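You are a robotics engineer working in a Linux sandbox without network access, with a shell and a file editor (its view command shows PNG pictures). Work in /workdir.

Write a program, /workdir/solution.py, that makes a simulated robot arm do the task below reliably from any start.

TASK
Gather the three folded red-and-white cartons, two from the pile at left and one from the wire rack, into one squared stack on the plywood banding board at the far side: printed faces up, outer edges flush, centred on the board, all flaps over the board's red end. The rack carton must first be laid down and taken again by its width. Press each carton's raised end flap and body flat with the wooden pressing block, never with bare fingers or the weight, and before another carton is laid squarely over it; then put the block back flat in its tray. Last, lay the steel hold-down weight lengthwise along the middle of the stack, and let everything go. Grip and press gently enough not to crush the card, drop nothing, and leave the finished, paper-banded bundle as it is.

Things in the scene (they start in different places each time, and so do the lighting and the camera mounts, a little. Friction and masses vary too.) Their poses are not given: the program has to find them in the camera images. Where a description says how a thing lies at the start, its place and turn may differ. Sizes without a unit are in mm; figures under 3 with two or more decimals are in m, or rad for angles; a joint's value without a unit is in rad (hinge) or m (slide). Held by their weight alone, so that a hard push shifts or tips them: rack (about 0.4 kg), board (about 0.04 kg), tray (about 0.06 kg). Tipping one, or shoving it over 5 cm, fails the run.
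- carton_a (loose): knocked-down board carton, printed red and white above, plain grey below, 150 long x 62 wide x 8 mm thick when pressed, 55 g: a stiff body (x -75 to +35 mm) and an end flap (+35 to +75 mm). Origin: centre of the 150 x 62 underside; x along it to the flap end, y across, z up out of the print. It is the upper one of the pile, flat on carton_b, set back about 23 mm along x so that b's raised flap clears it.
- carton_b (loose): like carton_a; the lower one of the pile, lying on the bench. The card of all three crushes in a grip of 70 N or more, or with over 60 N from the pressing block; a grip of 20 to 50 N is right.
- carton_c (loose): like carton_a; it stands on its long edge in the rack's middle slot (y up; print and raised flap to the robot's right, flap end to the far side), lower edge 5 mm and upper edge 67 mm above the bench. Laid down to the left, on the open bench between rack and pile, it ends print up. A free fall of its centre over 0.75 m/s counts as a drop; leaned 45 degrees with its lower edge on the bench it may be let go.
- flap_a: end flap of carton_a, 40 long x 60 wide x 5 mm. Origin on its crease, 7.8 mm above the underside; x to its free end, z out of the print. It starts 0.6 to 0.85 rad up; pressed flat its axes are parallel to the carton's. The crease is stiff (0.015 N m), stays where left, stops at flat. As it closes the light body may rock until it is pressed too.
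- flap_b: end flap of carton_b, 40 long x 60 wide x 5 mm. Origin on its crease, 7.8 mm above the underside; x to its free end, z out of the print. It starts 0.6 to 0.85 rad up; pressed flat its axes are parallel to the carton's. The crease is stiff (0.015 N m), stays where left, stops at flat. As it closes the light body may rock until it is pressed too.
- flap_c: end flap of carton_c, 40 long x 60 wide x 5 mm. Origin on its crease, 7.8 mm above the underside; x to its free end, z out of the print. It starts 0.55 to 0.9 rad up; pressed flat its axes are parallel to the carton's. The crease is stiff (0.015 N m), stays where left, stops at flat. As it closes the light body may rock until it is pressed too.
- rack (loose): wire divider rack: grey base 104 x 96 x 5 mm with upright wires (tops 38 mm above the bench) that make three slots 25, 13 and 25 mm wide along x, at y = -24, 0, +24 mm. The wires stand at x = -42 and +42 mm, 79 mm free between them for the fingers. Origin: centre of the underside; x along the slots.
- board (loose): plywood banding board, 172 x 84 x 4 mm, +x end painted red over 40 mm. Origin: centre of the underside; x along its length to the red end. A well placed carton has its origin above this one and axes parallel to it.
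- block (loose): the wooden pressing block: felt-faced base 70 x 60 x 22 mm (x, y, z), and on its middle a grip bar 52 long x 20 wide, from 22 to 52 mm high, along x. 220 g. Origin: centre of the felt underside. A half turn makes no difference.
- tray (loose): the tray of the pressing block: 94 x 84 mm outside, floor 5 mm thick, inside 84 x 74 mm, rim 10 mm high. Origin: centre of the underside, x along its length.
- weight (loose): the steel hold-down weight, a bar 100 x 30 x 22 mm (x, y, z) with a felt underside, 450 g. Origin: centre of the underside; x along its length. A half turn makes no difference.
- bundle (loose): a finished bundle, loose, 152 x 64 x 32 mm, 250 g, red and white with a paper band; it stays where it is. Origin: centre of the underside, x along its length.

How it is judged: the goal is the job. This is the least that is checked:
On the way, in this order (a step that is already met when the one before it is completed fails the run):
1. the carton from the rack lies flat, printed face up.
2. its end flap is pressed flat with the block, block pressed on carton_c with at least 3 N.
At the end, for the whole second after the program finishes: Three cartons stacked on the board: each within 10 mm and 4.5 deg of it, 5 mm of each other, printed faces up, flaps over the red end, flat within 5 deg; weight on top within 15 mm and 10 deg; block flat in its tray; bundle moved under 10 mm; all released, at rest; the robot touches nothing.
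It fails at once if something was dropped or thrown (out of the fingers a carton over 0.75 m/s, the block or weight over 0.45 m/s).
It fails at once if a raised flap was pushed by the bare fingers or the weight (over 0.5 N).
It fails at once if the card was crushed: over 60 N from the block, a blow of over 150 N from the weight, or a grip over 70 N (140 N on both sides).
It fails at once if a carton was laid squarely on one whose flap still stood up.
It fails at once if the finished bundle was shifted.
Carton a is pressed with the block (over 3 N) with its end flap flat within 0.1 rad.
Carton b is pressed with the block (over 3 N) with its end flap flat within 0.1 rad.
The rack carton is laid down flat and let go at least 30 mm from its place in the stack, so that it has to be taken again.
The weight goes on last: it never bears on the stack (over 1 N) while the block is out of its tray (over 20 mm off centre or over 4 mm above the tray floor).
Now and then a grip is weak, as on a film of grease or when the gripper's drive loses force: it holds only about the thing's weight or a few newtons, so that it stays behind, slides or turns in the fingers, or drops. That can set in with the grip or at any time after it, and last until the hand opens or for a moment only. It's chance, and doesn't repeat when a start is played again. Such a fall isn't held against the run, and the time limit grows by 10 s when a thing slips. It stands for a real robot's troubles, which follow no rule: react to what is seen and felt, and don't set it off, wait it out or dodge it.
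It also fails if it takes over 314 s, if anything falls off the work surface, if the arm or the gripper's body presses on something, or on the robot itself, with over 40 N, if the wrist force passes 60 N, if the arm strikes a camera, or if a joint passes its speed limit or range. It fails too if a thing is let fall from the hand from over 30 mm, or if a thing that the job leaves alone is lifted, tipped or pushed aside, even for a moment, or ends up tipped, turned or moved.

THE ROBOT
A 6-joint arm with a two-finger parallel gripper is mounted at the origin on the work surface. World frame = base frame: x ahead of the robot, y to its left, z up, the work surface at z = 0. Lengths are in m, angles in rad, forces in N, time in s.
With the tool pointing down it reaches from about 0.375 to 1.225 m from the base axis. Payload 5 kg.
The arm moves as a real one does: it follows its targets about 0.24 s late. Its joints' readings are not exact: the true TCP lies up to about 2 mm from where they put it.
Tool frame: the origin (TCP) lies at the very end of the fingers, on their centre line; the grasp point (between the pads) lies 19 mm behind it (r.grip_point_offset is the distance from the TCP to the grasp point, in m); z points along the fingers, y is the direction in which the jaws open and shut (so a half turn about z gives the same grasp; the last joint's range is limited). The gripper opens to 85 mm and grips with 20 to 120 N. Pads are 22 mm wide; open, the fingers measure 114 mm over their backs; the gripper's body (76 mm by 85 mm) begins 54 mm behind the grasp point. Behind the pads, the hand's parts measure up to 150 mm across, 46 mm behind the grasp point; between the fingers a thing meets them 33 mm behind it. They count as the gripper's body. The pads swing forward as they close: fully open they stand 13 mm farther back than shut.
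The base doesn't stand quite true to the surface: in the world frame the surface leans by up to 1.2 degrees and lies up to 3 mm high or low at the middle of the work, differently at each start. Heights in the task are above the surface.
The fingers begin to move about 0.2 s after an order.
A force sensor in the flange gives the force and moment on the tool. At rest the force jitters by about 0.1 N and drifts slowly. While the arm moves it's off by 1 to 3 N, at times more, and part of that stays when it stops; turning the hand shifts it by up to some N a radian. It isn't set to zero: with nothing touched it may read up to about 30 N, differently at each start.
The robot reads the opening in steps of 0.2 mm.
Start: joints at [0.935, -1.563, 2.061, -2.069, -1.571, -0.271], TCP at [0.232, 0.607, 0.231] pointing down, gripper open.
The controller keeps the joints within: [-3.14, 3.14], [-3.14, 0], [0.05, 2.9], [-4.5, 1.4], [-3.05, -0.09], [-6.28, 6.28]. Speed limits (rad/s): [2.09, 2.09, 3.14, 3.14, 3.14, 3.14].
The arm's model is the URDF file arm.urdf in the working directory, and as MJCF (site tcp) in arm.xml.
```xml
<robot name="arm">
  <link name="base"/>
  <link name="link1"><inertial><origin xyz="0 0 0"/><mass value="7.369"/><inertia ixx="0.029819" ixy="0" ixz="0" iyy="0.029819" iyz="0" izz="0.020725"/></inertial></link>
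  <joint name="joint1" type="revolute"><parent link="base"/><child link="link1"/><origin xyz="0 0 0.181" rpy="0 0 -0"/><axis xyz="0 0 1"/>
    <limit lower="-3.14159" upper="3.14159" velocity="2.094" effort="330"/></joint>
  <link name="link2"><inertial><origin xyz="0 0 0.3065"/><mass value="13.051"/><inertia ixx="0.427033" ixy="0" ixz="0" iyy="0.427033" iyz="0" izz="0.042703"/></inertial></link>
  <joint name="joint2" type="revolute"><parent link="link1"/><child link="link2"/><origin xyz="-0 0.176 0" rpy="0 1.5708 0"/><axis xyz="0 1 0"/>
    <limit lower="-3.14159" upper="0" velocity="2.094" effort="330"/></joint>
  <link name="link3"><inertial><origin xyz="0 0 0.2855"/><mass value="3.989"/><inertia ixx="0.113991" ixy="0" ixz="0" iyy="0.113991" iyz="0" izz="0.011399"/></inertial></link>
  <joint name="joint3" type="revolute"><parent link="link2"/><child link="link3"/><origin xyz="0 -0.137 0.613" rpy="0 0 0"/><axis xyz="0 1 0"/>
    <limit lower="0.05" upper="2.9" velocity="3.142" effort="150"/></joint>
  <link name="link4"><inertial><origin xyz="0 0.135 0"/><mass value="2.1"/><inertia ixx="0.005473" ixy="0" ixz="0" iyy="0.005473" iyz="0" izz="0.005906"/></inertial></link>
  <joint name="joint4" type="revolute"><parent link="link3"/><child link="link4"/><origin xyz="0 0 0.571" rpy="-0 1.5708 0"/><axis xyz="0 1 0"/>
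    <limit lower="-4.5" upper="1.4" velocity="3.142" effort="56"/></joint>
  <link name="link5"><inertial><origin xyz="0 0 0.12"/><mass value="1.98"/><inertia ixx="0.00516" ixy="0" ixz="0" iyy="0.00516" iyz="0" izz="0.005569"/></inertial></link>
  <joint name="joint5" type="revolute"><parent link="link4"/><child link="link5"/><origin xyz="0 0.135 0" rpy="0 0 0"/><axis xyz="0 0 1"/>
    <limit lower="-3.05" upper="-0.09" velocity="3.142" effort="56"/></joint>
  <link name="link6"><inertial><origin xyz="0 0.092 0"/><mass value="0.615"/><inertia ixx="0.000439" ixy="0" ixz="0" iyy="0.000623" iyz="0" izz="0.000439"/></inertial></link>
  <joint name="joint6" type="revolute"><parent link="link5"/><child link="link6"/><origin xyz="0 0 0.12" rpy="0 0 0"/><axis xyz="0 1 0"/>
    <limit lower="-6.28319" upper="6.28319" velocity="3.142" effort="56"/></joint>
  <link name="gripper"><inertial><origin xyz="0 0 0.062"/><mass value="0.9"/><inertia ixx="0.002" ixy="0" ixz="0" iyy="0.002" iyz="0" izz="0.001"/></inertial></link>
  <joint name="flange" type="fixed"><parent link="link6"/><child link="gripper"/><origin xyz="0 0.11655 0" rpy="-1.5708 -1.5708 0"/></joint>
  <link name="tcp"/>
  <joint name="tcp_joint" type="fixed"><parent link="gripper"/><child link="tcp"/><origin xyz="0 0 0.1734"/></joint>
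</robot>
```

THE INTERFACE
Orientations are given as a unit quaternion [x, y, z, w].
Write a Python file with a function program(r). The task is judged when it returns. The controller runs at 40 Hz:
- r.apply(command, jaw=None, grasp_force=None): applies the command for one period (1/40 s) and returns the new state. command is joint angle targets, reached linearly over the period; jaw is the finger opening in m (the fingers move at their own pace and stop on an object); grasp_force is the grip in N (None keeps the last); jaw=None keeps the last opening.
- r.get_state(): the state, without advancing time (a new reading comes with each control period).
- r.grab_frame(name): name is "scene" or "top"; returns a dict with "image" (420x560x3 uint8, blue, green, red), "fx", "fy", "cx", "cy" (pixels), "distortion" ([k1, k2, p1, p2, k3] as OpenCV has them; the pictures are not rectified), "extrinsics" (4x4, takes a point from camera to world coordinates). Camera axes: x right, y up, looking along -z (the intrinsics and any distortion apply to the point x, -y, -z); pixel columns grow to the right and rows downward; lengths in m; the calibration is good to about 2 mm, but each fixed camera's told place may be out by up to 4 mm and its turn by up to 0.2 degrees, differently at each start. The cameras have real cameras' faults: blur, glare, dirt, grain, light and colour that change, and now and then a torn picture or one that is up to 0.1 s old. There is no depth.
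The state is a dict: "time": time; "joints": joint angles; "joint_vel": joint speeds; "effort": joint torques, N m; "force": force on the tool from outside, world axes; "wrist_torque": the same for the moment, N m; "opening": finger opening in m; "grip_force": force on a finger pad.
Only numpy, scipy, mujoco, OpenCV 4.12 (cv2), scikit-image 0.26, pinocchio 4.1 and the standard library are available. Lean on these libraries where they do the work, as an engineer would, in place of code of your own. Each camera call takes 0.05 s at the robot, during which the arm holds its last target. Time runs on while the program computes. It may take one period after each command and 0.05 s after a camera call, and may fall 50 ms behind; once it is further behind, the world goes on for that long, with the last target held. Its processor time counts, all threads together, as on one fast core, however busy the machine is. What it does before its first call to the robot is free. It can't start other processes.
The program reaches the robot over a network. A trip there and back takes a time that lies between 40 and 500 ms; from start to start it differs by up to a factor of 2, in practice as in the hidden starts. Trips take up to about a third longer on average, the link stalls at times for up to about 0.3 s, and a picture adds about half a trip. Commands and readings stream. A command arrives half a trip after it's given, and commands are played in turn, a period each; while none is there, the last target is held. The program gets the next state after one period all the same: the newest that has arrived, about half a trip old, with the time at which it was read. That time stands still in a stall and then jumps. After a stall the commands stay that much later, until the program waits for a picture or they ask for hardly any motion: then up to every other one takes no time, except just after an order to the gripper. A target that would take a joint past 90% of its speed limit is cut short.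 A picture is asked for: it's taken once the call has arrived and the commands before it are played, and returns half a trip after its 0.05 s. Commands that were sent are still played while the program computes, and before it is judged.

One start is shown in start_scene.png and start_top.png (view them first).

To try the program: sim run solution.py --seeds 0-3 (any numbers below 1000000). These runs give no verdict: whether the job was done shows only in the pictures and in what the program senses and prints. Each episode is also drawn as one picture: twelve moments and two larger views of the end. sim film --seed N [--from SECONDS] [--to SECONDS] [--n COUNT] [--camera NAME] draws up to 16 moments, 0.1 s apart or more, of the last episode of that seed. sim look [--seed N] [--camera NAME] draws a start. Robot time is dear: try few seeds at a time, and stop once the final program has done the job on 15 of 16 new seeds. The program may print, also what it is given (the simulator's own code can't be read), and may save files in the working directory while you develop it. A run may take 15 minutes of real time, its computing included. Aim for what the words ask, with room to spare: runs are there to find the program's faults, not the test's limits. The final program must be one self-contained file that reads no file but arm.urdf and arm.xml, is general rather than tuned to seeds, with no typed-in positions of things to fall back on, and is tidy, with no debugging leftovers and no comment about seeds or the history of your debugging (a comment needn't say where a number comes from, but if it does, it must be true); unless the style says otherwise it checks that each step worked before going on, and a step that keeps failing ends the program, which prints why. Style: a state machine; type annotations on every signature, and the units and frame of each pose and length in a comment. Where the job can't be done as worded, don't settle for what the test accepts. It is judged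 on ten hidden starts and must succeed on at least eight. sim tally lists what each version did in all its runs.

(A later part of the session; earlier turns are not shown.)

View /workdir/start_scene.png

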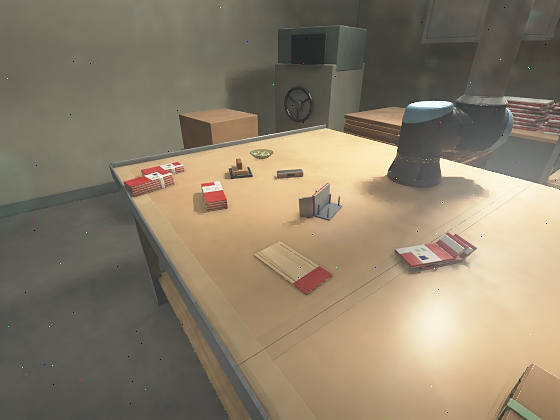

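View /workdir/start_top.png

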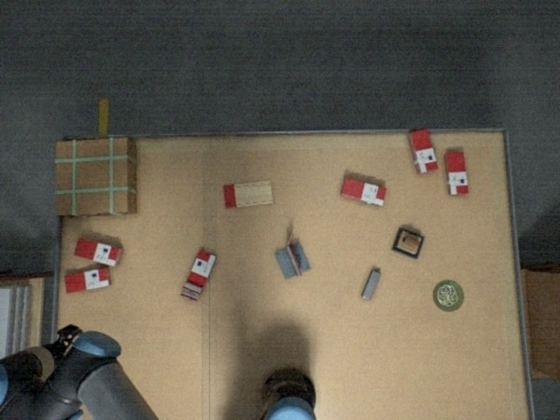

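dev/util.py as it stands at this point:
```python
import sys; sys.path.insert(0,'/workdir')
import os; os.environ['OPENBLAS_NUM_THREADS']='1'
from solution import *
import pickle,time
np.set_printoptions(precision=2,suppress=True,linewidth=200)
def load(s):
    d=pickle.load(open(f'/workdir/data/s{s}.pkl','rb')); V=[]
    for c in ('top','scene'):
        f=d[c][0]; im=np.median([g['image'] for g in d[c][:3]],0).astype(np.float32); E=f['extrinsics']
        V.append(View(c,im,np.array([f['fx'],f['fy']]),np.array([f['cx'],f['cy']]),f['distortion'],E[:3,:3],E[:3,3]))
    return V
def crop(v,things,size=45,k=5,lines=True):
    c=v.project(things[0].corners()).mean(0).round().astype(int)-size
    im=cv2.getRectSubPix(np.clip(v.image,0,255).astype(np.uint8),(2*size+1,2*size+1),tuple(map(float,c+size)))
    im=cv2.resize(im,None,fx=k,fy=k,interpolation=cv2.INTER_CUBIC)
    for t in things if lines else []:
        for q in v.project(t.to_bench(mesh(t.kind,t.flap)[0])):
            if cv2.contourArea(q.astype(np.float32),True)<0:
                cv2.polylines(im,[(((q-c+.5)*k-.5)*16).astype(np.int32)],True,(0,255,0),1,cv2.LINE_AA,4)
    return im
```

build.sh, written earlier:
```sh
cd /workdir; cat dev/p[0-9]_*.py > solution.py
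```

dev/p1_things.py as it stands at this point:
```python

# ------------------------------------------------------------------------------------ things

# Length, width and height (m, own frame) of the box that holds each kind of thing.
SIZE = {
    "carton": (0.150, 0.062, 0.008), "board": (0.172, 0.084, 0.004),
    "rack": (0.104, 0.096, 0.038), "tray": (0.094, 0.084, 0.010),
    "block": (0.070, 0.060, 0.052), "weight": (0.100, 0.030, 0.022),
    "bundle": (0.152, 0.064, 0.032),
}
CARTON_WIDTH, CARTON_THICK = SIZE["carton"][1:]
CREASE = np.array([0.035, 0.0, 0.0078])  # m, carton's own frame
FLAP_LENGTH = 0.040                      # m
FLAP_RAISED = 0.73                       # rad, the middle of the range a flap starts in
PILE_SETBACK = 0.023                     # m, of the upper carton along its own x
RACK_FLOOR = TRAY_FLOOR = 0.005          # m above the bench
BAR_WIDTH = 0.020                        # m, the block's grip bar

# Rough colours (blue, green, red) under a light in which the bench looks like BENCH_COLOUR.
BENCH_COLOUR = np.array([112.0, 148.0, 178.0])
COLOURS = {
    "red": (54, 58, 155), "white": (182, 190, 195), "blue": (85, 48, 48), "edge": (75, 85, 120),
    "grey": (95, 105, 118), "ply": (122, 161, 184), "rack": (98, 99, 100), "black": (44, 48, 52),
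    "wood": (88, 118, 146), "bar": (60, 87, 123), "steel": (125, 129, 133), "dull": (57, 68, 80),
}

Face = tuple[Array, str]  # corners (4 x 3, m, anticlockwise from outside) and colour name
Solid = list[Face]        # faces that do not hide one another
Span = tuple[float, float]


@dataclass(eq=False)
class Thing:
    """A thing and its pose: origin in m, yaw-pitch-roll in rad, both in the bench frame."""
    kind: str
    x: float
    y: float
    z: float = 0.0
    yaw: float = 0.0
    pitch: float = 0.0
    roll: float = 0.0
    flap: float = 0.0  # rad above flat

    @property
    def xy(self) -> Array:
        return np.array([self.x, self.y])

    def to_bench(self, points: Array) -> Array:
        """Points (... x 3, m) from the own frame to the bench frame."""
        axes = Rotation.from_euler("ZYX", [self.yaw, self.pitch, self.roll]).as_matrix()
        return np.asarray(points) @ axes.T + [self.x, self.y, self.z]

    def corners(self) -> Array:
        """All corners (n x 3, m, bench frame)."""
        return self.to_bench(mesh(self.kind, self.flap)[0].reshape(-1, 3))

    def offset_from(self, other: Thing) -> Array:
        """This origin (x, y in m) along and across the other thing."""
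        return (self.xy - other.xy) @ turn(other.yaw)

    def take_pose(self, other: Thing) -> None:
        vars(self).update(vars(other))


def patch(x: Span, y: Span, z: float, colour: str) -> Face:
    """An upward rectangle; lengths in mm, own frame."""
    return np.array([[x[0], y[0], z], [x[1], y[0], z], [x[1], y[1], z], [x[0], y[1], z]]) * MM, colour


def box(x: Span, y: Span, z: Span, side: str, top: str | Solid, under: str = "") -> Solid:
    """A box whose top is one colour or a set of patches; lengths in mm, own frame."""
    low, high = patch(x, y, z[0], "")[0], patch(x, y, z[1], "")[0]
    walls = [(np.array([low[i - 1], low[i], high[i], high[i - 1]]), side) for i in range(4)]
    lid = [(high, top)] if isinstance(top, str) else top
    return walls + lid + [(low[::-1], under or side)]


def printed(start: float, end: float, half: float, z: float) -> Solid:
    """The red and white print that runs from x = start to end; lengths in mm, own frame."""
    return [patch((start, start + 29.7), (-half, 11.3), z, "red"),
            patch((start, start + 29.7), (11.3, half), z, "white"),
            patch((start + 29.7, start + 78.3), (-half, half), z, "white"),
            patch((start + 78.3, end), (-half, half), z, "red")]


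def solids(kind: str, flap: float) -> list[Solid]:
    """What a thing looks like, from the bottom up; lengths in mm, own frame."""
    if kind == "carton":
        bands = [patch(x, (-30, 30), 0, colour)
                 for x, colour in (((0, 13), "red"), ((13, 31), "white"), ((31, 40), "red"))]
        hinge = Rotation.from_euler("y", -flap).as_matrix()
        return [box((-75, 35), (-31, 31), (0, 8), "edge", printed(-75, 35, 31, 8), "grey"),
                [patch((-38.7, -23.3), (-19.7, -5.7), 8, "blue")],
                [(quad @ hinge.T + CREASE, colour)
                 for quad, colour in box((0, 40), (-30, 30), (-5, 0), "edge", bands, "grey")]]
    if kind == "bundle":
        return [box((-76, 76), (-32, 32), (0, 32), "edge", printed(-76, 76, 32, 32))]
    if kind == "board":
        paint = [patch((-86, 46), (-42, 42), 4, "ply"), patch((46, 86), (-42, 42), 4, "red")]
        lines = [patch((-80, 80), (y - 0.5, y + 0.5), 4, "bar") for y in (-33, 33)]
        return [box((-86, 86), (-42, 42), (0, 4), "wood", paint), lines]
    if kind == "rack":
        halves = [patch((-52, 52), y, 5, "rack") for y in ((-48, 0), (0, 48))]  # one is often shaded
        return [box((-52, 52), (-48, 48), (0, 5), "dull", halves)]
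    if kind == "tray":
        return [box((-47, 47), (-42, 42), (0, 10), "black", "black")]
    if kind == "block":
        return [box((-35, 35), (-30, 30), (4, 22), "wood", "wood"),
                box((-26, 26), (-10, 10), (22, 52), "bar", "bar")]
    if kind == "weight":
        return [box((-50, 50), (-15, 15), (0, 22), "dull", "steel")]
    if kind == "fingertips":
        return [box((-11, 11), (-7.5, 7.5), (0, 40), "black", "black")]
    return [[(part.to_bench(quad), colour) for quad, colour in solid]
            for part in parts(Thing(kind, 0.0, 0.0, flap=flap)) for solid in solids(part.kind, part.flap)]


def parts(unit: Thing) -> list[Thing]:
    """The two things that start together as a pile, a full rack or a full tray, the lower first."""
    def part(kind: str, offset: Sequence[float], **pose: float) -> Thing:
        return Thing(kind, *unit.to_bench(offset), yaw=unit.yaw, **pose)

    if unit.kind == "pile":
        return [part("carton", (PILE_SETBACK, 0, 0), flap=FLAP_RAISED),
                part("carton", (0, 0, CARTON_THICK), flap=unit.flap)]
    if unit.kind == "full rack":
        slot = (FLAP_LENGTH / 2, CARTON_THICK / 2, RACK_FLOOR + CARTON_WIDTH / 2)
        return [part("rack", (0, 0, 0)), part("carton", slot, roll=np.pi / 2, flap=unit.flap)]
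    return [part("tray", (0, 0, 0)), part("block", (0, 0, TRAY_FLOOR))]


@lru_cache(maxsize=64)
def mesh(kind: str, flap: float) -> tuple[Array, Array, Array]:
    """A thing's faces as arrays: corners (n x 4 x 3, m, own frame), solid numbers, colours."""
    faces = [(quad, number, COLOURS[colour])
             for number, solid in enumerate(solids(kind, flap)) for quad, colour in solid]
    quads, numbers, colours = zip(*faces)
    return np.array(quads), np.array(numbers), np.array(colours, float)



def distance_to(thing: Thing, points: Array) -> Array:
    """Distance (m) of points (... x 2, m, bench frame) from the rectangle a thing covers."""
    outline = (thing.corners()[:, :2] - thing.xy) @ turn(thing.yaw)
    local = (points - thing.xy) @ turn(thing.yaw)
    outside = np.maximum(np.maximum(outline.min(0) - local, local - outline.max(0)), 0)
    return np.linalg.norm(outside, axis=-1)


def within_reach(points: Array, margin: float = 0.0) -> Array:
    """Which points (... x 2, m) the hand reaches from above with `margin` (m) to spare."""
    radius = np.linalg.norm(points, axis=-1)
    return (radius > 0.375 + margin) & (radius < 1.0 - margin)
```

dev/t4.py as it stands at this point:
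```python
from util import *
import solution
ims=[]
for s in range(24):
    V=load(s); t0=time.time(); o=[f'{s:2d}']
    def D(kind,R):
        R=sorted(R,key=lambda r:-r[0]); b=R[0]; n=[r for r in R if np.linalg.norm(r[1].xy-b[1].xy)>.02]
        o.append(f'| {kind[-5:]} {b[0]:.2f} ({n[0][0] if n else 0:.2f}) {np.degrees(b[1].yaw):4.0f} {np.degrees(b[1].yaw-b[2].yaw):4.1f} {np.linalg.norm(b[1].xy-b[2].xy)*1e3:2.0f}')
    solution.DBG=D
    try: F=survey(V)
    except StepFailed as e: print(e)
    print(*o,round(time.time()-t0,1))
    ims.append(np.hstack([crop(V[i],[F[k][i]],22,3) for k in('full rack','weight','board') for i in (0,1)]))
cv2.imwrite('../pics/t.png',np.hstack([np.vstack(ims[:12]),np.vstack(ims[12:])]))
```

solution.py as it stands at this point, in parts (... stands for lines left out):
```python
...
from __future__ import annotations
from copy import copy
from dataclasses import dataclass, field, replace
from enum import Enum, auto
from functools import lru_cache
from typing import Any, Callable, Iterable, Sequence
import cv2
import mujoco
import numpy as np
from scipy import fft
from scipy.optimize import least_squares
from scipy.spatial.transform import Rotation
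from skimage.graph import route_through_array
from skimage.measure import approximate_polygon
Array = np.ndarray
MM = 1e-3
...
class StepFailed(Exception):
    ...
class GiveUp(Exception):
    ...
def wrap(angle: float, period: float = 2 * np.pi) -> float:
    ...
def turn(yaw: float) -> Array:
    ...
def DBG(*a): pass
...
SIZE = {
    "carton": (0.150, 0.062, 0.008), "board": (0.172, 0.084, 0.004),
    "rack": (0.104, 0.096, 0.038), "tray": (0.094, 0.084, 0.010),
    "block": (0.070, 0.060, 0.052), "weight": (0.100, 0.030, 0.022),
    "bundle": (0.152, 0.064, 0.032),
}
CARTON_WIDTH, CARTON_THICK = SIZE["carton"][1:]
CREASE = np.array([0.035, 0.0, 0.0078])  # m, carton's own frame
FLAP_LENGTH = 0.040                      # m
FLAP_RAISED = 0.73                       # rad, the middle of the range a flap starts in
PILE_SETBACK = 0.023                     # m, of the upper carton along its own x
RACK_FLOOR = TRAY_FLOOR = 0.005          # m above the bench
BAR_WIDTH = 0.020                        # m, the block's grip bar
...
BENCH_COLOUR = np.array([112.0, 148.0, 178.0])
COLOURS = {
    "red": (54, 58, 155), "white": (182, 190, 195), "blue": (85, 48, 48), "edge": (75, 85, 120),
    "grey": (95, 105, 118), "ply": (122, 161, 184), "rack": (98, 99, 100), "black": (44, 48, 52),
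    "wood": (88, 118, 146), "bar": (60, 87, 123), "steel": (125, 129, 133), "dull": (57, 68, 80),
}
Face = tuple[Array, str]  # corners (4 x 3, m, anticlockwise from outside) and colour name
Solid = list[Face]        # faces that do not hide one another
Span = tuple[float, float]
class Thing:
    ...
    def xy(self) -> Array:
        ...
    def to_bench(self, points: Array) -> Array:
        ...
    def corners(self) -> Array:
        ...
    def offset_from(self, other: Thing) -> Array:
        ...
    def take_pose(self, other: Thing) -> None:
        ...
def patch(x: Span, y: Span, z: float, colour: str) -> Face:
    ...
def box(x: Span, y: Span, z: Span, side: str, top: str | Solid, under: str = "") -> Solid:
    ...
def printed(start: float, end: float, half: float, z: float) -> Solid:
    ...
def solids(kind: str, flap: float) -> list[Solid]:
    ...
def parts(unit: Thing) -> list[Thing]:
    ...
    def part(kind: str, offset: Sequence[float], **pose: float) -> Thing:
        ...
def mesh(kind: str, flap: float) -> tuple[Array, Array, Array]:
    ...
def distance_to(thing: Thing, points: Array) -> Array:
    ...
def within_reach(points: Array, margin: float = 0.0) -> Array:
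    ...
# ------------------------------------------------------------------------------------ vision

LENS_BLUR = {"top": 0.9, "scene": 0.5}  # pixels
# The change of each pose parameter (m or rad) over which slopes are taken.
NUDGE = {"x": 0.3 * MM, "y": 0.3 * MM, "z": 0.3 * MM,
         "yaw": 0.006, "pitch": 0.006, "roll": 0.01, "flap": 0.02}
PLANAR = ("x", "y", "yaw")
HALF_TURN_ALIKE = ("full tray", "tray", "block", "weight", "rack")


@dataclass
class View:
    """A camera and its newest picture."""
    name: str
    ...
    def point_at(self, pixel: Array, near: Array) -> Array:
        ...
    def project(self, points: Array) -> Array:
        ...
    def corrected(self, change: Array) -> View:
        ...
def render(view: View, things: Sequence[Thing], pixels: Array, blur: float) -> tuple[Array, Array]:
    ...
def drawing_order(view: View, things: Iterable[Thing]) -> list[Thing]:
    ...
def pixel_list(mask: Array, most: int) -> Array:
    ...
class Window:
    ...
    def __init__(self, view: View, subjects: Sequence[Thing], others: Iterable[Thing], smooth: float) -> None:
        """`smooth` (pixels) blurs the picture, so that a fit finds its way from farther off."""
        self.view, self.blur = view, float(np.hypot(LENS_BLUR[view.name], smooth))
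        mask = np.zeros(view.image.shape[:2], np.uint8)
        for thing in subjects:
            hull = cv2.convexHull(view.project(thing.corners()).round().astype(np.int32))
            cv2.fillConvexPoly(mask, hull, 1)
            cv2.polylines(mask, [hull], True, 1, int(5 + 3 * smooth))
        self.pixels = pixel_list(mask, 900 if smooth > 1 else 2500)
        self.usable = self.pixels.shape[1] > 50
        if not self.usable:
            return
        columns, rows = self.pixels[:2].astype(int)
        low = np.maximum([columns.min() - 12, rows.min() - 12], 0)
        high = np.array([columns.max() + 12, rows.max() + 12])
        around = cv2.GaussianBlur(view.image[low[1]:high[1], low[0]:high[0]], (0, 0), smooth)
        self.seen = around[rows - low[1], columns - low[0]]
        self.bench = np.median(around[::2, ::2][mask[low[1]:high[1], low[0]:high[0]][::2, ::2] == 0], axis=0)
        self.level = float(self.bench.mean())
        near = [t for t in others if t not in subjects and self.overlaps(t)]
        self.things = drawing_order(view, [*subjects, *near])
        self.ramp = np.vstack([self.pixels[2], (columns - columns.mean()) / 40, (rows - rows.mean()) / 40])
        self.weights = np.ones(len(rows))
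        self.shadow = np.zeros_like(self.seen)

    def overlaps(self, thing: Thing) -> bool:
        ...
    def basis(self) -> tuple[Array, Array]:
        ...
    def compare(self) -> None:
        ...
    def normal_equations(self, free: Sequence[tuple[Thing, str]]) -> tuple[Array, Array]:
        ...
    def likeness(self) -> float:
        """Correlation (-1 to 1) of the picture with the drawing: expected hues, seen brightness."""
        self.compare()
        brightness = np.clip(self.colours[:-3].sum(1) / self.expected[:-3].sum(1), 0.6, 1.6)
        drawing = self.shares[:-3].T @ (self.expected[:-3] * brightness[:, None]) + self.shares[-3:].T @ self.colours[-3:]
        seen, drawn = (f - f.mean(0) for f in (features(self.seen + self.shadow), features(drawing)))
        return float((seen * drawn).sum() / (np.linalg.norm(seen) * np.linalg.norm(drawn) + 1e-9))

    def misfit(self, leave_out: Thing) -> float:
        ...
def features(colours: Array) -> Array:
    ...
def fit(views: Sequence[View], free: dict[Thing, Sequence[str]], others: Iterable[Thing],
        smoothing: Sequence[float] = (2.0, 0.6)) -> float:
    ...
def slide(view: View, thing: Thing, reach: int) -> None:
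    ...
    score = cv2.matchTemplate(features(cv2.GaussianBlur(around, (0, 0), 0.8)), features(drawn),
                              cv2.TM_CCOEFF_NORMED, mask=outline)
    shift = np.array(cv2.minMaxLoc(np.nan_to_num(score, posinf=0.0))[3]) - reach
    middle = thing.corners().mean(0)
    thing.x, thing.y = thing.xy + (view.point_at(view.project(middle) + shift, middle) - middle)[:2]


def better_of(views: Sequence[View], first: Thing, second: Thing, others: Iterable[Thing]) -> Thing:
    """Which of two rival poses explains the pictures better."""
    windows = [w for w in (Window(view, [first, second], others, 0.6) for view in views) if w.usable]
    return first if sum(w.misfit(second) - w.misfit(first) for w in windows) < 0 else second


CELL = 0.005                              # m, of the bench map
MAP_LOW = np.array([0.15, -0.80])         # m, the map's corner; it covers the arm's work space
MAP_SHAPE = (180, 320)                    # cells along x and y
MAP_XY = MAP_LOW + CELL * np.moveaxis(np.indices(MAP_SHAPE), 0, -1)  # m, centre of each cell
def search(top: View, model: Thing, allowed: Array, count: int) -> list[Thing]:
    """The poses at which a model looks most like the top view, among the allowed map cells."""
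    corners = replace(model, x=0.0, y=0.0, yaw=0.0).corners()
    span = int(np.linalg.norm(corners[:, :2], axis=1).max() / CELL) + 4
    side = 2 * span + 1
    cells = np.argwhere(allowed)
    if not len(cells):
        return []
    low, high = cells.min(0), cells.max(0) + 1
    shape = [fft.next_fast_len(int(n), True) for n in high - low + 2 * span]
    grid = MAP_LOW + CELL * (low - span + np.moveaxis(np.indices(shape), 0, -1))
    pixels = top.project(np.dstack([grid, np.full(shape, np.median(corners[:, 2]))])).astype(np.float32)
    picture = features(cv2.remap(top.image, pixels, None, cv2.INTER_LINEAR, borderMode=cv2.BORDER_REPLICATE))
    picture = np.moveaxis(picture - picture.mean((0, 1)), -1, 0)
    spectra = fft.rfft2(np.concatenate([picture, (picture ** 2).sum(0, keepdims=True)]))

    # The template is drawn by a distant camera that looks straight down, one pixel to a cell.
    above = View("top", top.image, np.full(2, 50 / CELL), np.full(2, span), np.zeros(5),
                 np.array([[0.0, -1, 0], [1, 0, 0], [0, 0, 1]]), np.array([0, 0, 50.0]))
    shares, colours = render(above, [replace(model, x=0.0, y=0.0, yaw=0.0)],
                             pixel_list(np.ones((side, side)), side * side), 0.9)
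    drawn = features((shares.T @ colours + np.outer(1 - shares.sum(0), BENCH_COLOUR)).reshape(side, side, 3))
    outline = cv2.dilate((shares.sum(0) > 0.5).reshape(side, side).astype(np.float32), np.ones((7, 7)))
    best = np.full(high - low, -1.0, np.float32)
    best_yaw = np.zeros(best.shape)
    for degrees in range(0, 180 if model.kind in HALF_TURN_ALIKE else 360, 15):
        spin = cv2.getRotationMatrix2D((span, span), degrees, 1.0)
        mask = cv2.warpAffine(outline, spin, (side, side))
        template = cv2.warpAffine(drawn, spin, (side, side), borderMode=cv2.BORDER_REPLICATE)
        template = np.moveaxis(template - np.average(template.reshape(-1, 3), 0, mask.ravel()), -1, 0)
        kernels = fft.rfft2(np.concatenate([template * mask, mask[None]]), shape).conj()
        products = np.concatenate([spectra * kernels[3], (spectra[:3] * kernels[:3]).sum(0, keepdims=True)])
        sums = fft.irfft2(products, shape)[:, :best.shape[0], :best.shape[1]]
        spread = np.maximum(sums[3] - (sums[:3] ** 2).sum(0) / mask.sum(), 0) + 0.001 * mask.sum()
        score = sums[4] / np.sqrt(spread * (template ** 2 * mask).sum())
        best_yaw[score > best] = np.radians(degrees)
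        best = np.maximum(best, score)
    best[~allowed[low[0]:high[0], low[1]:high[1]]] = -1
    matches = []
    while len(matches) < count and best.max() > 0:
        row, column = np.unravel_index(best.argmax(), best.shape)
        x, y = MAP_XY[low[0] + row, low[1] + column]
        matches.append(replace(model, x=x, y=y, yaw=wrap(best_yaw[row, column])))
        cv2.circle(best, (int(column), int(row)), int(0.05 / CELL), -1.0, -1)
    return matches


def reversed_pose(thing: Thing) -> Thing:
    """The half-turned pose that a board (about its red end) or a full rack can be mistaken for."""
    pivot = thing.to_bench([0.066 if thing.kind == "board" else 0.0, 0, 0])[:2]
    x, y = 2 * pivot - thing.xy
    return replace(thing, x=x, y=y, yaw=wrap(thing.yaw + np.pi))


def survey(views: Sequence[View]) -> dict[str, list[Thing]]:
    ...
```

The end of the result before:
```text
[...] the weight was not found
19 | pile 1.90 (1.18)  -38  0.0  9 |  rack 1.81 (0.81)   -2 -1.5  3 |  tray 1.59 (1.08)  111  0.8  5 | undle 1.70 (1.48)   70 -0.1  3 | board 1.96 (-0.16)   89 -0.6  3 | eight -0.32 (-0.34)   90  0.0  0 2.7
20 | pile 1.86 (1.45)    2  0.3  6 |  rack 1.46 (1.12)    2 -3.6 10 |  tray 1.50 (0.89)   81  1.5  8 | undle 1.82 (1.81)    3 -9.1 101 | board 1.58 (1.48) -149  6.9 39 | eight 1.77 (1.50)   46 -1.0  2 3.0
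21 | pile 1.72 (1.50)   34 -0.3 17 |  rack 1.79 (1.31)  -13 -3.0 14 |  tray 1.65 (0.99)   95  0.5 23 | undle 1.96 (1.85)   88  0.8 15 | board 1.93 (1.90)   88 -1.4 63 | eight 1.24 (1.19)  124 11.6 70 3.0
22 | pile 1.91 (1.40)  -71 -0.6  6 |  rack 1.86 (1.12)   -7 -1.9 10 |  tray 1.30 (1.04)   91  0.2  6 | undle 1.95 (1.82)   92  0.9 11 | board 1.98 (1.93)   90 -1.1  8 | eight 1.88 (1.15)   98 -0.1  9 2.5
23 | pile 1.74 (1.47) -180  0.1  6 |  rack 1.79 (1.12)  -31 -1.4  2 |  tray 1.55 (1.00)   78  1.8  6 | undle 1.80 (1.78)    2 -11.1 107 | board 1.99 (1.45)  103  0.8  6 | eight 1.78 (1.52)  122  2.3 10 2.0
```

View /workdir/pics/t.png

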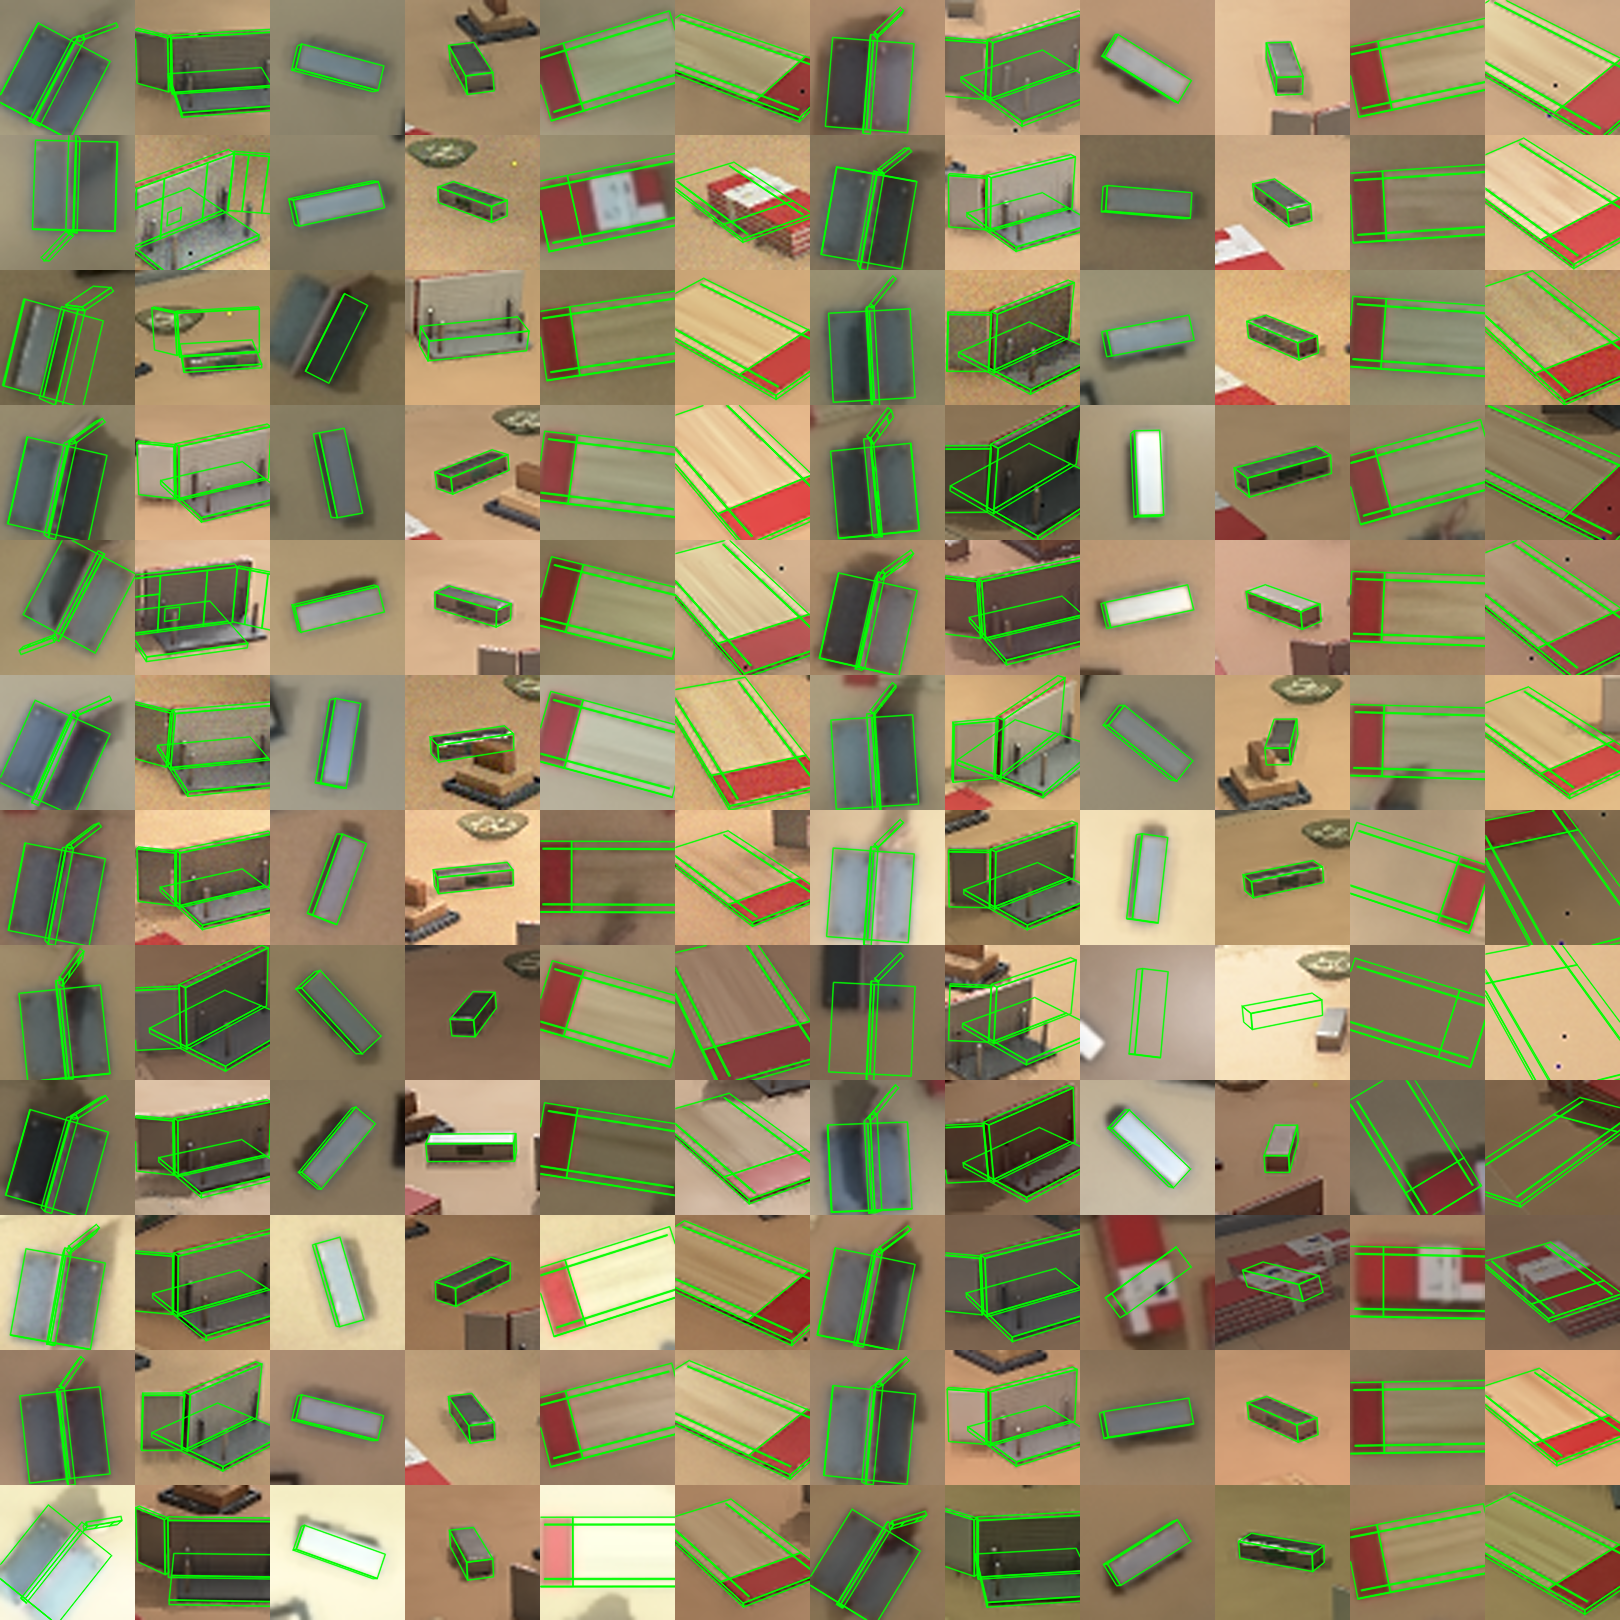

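```bash
cd /workdir/dev; python - <<'E'
s=open('p2_vision.py').read()
s=s[:s.index('\ndef reversed_pose')]+'''
def reversed_board(board: Thing) -> Thing:
    """The board turned half round about its red end, which is by far its plainest mark."""
    x, y, _ = board.to_bench([0.132, 0, 0])
    return replace(board, x=x, y=y, yaw=wrap(board.yaw + np.pi))


def sight(views: Sequence[View], guess: Thing, known: Sequence[Sighting]) -> tuple[float, Sighting]:
    """Fit a guess in the top view and then in the scene view; returns the mean likeness too."""
    top, scene = views
    others = [[pair[i] for pair in known] for i in range(2)]
    if guess.kind == "full rack":
        guess.yaw = wrap(guess.yaw, np.pi)  # its flap end is to the far side
    score = fit([top], {guess: PLANAR}, others[0])
    twin = replace(guess)
    slide(scene, twin, 12)
    pair = (guess, twin)
    if guess.kind == "board":
        turned = (reversed_board(guess), reversed_board(twin))
        if sum(preference([v], a, b, o) for v, a, b, o in zip(views, turned, pair, others)) > 0:
            pair = turned
            score = fit([top], {pair[0]: PLANAR}, others[0])
    score += fit([scene], {pair[1]: PLANAR}, others[1], (1.2, 0.6))
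    clash = any(distance_to(other, pair[0].to_bench([[-0.02, 0, 0], [0.045, 0, 0]])[:, :2]).min() == 0
                for other in others[0])
    return (-1.0 if clash or np.linalg.norm(pair[0].xy - pair[1].xy) > 0.05 else score / 2), pair


def survey(views: Sequence[View]) -> list[Sighting]:
    """Find the things on the untouched bench, and the bundles that lie about on it.

    The cameras are not yet matched to each other, so they are fitted one at a time."""
    allowed = MAP_XY[..., 0] > 0.28
    found: list[Sighting] = []
    for kind in ("pile", "full rack", "full tray", "bundle", "board", "weight"):
        model = Thing(kind, 0.0, 0.0, flap=FLAP_RAISED)
        if kind == "bundle":
            guesses = search(views[0], model, allowed, 6)
            best = [(thing, thing) for thing in guesses if fit(views[:1], {thing: PLANAR}, []) > 0.8]
        else:
            guesses = search(views[0], model, allowed & within_reach(MAP_XY, -0.03), 4)
            rivals = [sight(views, guess, found) for guess in guesses]
            DBG(kind, rivals)
            score, *best = max(rivals, key=lambda rival: rival[0], default=(0.0,))
            if score < 0.55:
                raise StepFailed(f"the {kind} was not found")
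        found += best
        for thing, _ in best:
            allowed &= distance_to(thing, MAP_XY) > 0.015
    return found

'''
s=s.replace('''def better_of(views: Sequence[View], first: Thing, second: Thing, others: Iterable[Thing]) -> Thing:
    """Which of two rival poses explains the pictures better."""''','''def preference(views: Sequence[View], first: Thing, second: Thing, others: Iterable[Thing]) -> float:
    """Above zero if the first of two rival poses explains the pictures better than the second."""''')
s=s.replace("return first if sum(w.misfit(second) - w.misfit(first) for w in windows) < 0 else second","return sum(w.misfit(first) - w.misfit(second) for w in windows)")
s=s.replace('''        products = np.concatenate([spectra * kernels[3], (spectra[:3] * kernels[:3]).sum(0, keepdims=True)])
''','''        products = np.concatenate([spectra * kernels[3], spectra[:3] * kernels[:3]])
''').replace('''        score = sums[4] / np.sqrt''','''        brightness = np.abs(sums[6]) if model.kind == "weight" else sums[6]  # steel may glint
        score = (sums[4] + sums[5] + brightness) / np.sqrt''')
s=s.replace("0.6, 1.6)","0.6, 2.0)")
s=s.replace('''        seen, drawn = (f - f.mean(0) for f in (features(self.seen + self.shadow), features(drawing)))
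''','''        faces = np.concatenate([np.full(len(mesh(t.kind, t.flap)[0]), t in self.subjects) for t in self.things])
        own = self.shares[:-3][faces].sum(0)
        beside = np.maximum(self.shares[:-3][~faces].sum(0), 0)
        if own.sum() < 10:
            return 0.0
        seen, drawn = ((f - np.average(f, 0, 1.01 - beside)) * np.sqrt(1.01 - beside)[:, None]
                       for f in (features(self.seen + self.shadow), features(drawing)))
''')
s=s.replace("        self.view, self.blur = view, ","        self.view, self.subjects = view, subjects\n        self.blur = ")
s=s.replace('HALF_TURN_ALIKE = (','Sighting = tuple[Thing, Thing]  # one thing as the top and as the scene camera sees it\nHALF_TURN_ALIKE = (').replace('("full tray", "tray"','("full rack", "full tray", "tray"')
open('p2_vision.py','w').write(s)
s=open('p1_things.py').read().replace('"steel": (125, 129, 133)','"steel": (104, 107, 110)'); open('p1_things.py','w').write(s)
E
sed -i 's/1.01 - beside/np.maximum(1 - beside, 0.01)/g' p2_vision.py
sh build.sh; cd /workdir/dev
cat > t4.py <<'E'
from util import *
import solution
ims=[]
for s in range(24):
    V=load(s); t0=time.time(); o=[f'{s:2d}']
    def D(kind,R):
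        R=sorted([(a,*b) for a,b in R],key=lambda r:-r[0]); b=R[0]; n=[r for r in R if np.linalg.norm(r[1].xy-b[1].xy)>.02]
        o.append(f'| {kind[-5:]} {b[0]:.2f} ({n[0][0] if n else 0:.2f}) {np.degrees(b[1].yaw):4.0f} {np.degrees(b[1].yaw-b[2].yaw):4.1f} {np.linalg.norm(b[1].xy-b[2].xy)*1e3:2.0f}')
    solution.DBG=D
    try: F=survey(V)
    except StepFailed as e: print(e); continue
    print(*o,[int(f[0].y*100) for f in F if f[0].kind=='bundle'],round(time.time()-t0,1))
    F={f[0].kind:f for f in F}
    ims.append(np.hstack([crop(V[i],[F[k][i]],33,2) for k in('full rack','weight','board') for i in (0,1)]))
cv2.imwrite('../pics/t.png',np.hstack([np.vstack(ims[:12]),np.vstack(ims[-12:])]))
E
python t4.py
```

View /workdir/pics/t.png

```text
 0 | pile 0.93 (0.82)   74 -0.2  9 |  rack 0.94 (0.69)  -29 -2.0  7 |  tray 0.91 (0.53)   79  2.7  7 | board 0.99 (0.59)  106 -1.1  8 | eight 0.96 (-0.11)   74  0.4 11 [-60, -18, 67, 70, -49] 2.5
 1 | pile 0.92 (0.78) -171 -0.7 24 |  rack 0.82 (0.11)   -5 -13.2 17 |  tray 0.92 (0.55)  112 -0.5  6 | board 0.68 (-1.00)  192  0.1  7 | eight 0.96 (0.48)  101  0.4  8 [-61, -22, -50, 67, 70] 2.0
 2 | pile 0.91 (0.72) -140  0.4 12 |  rack 0.89 (0.61)  -26 -3.2 18 |  tray 0.83 (0.53)   99  0.6 29 | board 0.99 (-1.00)  100 -0.6  6 | eight 0.90 (-0.33)  165  0.9 28 [-23, -61, -50, 66, 70] 1.8
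 3 | pile 0.96 (0.68) -172  0.4  7 |  rack 0.93 (0.70)  -12  0.6 17 |  tray 0.85 (0.53)  102  1.2 15 | board 0.99 (-1.00)   84  0.4  4 | eight 0.93 (-0.11)   12 -0.7 20 [-61, -26, 66, 69, -50] 2.6
 4 | pile 0.93 (0.72)   29  0.4  8 |  rack 0.88 (0.49)  -25 -1.8  3 |  tray 0.82 (0.55)  111 -1.0  9 | board 0.99 (0.63)   77 -0.8  3 | eight 0.94 (-0.12)  104  3.0 12 [-23, 66, -61, -50, 69] 2.9
 5 | pile 0.93 (0.79)  168 -0.0 11 |  rack 0.88 (0.54)  -25 -3.5  3 |  tray 0.86 (0.53)  108 -0.5 11 | board 0.99 (0.60)   74 -1.6  4 | eight 0.87 (-0.13)  167 -4.1 18 [-60, -19, -49, 67, 70] 2.3
 6 | pile 0.88 (0.77)  -13 -0.6  8 |  rack 0.90 (0.59)  -10 -0.8  4 |  tray 0.82 (0.51)  107 -1.2  3 | board 0.99 (-1.00)   90 -0.4  2 | eight 0.94 (-0.13)  159 -1.2  4 [-25, 66, -61, -50, 69] 1.8
 7 | pile 0.89 (0.73)  -74 -1.0 11 |  rack 0.92 (0.66)    7 -0.7  3 |  tray 0.87 (0.50)  109  0.9 13 | board 0.99 (-1.00)   75  0.4  5 | eight 0.95 (-0.11)   43 -1.0 19 [-20, -61, 66, 69, -50] 2.3
 8 | pile 0.95 (0.79)  163 -0.5  3 |  rack 0.82 (0.47)  -15 -2.0 10 |  tray 0.75 (0.54)   85  3.7  5 | board 0.88 (0.79)   82  0.2  3 | eight 0.93 (0.33)  141  1.4  5 [66, -19, -61, 69, -50] 2.4
 9 | pile 0.93 (0.70) -188  1.5  7 |  rack 0.91 (0.62)  -12 -6.9 10 |  tray 0.86 (0.47)   92  0.8  8 | board 0.99 (0.83)  106 -0.4  5 | eight 0.94 (-0.12)   14 -2.3  5 [-61, -21, -50, 66, 69] 1.9
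10 | pile 0.93 (0.73)  103 -0.4  7 |  rack 0.91 (0.39)    8 -0.5  4 |  tray 0.87 (0.48)   94 -1.8  3 | board 0.99 (-1.00)  106 -0.8  1 | eight 0.96 (-0.11)   77 -0.1 10 [-24, -61, -50, 66, 70] 1.8
11 | pile 0.90 (0.66)   60 -0.1 12 |  rack 0.85 (0.63)  -39  0.1 13 |  tray 0.83 (0.42)  104 -0.3 11 | board 0.98 (0.56)   90  0.8  6 | eight 0.91 (-0.15)   70 -0.6 17 [-21, 65, -61, 69, -50] 1.8
12 | pile 0.94 (0.70) -102  0.2 10 |  rack 0.92 (0.77)   -4 -1.2  7 |  tray 0.79 (0.57)  106  2.5  4 | board 0.99 (-1.00)  103  0.4  1 | eight 0.96 (-0.16)   58 -1.6  8 [66, 69, -24, -50] 1.8
13 | pile 0.92 (0.73)   93 -0.1 10 |  rack 0.88 (0.48)  -11 -2.0  6 |  tray 0.89 (0.54)   95  0.3  6 | board 0.99 (-1.00)   93  1.2  8 | eight 0.96 (-0.16)   85 -0.6  3 [-61, -50, -21, 70, 66] 1.8
14 | pile 0.93 (0.63)   89  0.6  7 |  rack 0.89 (0.50)    4 -0.5 13 |  tray 0.83 (0.64)  107  0.7  7 | board 0.99 (-0.08)   87 -0.0  4 | eight 0.93 (-0.17)  102  1.9  4 [66, 69, -61, -50, -23] 1.8
15 | pile 0.93 (0.58)  -79 -2.3  4 |  rack 0.92 (0.54)    6 -1.2 10 |  tray 0.85 (0.57)   94  2.6 22 | board 0.99 (-1.00)  106 -0.5  2 | eight 0.94 (-0.15)    2  0.5 23 [67, 70, -60, -21] 1.8
16 | pile 0.90 (0.69)  122 -0.7  9 |  rack 0.86 (0.49)  -14 -1.2 13 |  tray 0.78 (0.55)   86  2.6  9 | board 0.98 (-0.12)   87  0.3 10 | eight 0.89 (0.13)  101  1.4 13 [65, -21, 69, -50, -62] 2.0
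17 | pile 0.93 (0.74)  -33 -0.8  8 |  rack 0.88 (0.58)    5 -8.3 15 |  tray 0.87 (0.55)   76  0.6 14 | board 0.99 (0.77)   89 -0.0  8 | eight 0.95 (-0.19)   52  0.0 26 [-23, -60, -49, 70, 67] 2.0
18 | pile 0.90 (0.77) -106 -0.2  3 |  rack 0.90 (0.61)   -3 -1.7  7 |  tray 0.81 (0.51)   92  0.2 16 | board 0.98 (0.94) -107  1.4  2 | eight 0.94 (-0.14)   -7  0.4 16 [-61, -21, 66, 69, -50] 2.6
19 | pile 0.95 (0.59)  -38  0.0  9 |  rack 0.90 (0.29)   -2 -1.5  3 |  tray 0.80 (0.58)  111  0.8  5 | board 0.98 (-1.00)   89 -0.6  3 | eight 0.90 (-0.16)   48 -0.7  9 [66, 70, -28, -49, -60] 1.7
20 | pile 0.93 (-0.13)    2  0.3  6 |  rack 0.73 (0.47)    2 -3.5 10 |  tray 0.75 (0.45)   81  1.5  8 | board 0.85 (0.79)   15 10.0 24 | eight 0.88 (-0.14)   46 -1.0  2 [65, 68, -62, -51, -25] 2.4
21 | pile 0.86 (0.73)   34 -0.3 17 |  rack 0.89 (0.45)  -13 -3.0 14 |  tray 0.83 (0.51)   95  0.5 23 | board 0.95 (-1.00)   73  0.6  9 | eight 0.63 (-0.14)   91  1.4 12 [-23, -61, -49, 70, 67] 2.9
22 | pile 0.95 (0.70)  -71 -0.6  6 |  rack 0.93 (0.56)   -7 -1.9 10 |  tray 0.62 (0.54)   91  0.2  6 | board 0.99 (-1.00)   90 -1.1  8 | eight 0.94 (-0.11)   98 -0.1  9 [-61, -28, -50, 69, 66] 2.9
23 | pile 0.87 (-0.13) -180  0.1  6 |  rack 0.89 (0.56)  -31 -1.4  2 |  tray 0.78 (-0.12)   78  1.8  6 | board 0.99 (-0.22)  103  0.8  6 | eight 0.89 (-0.14)  122  2.3 10 [66, 69, -62, -50] 2.8
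```

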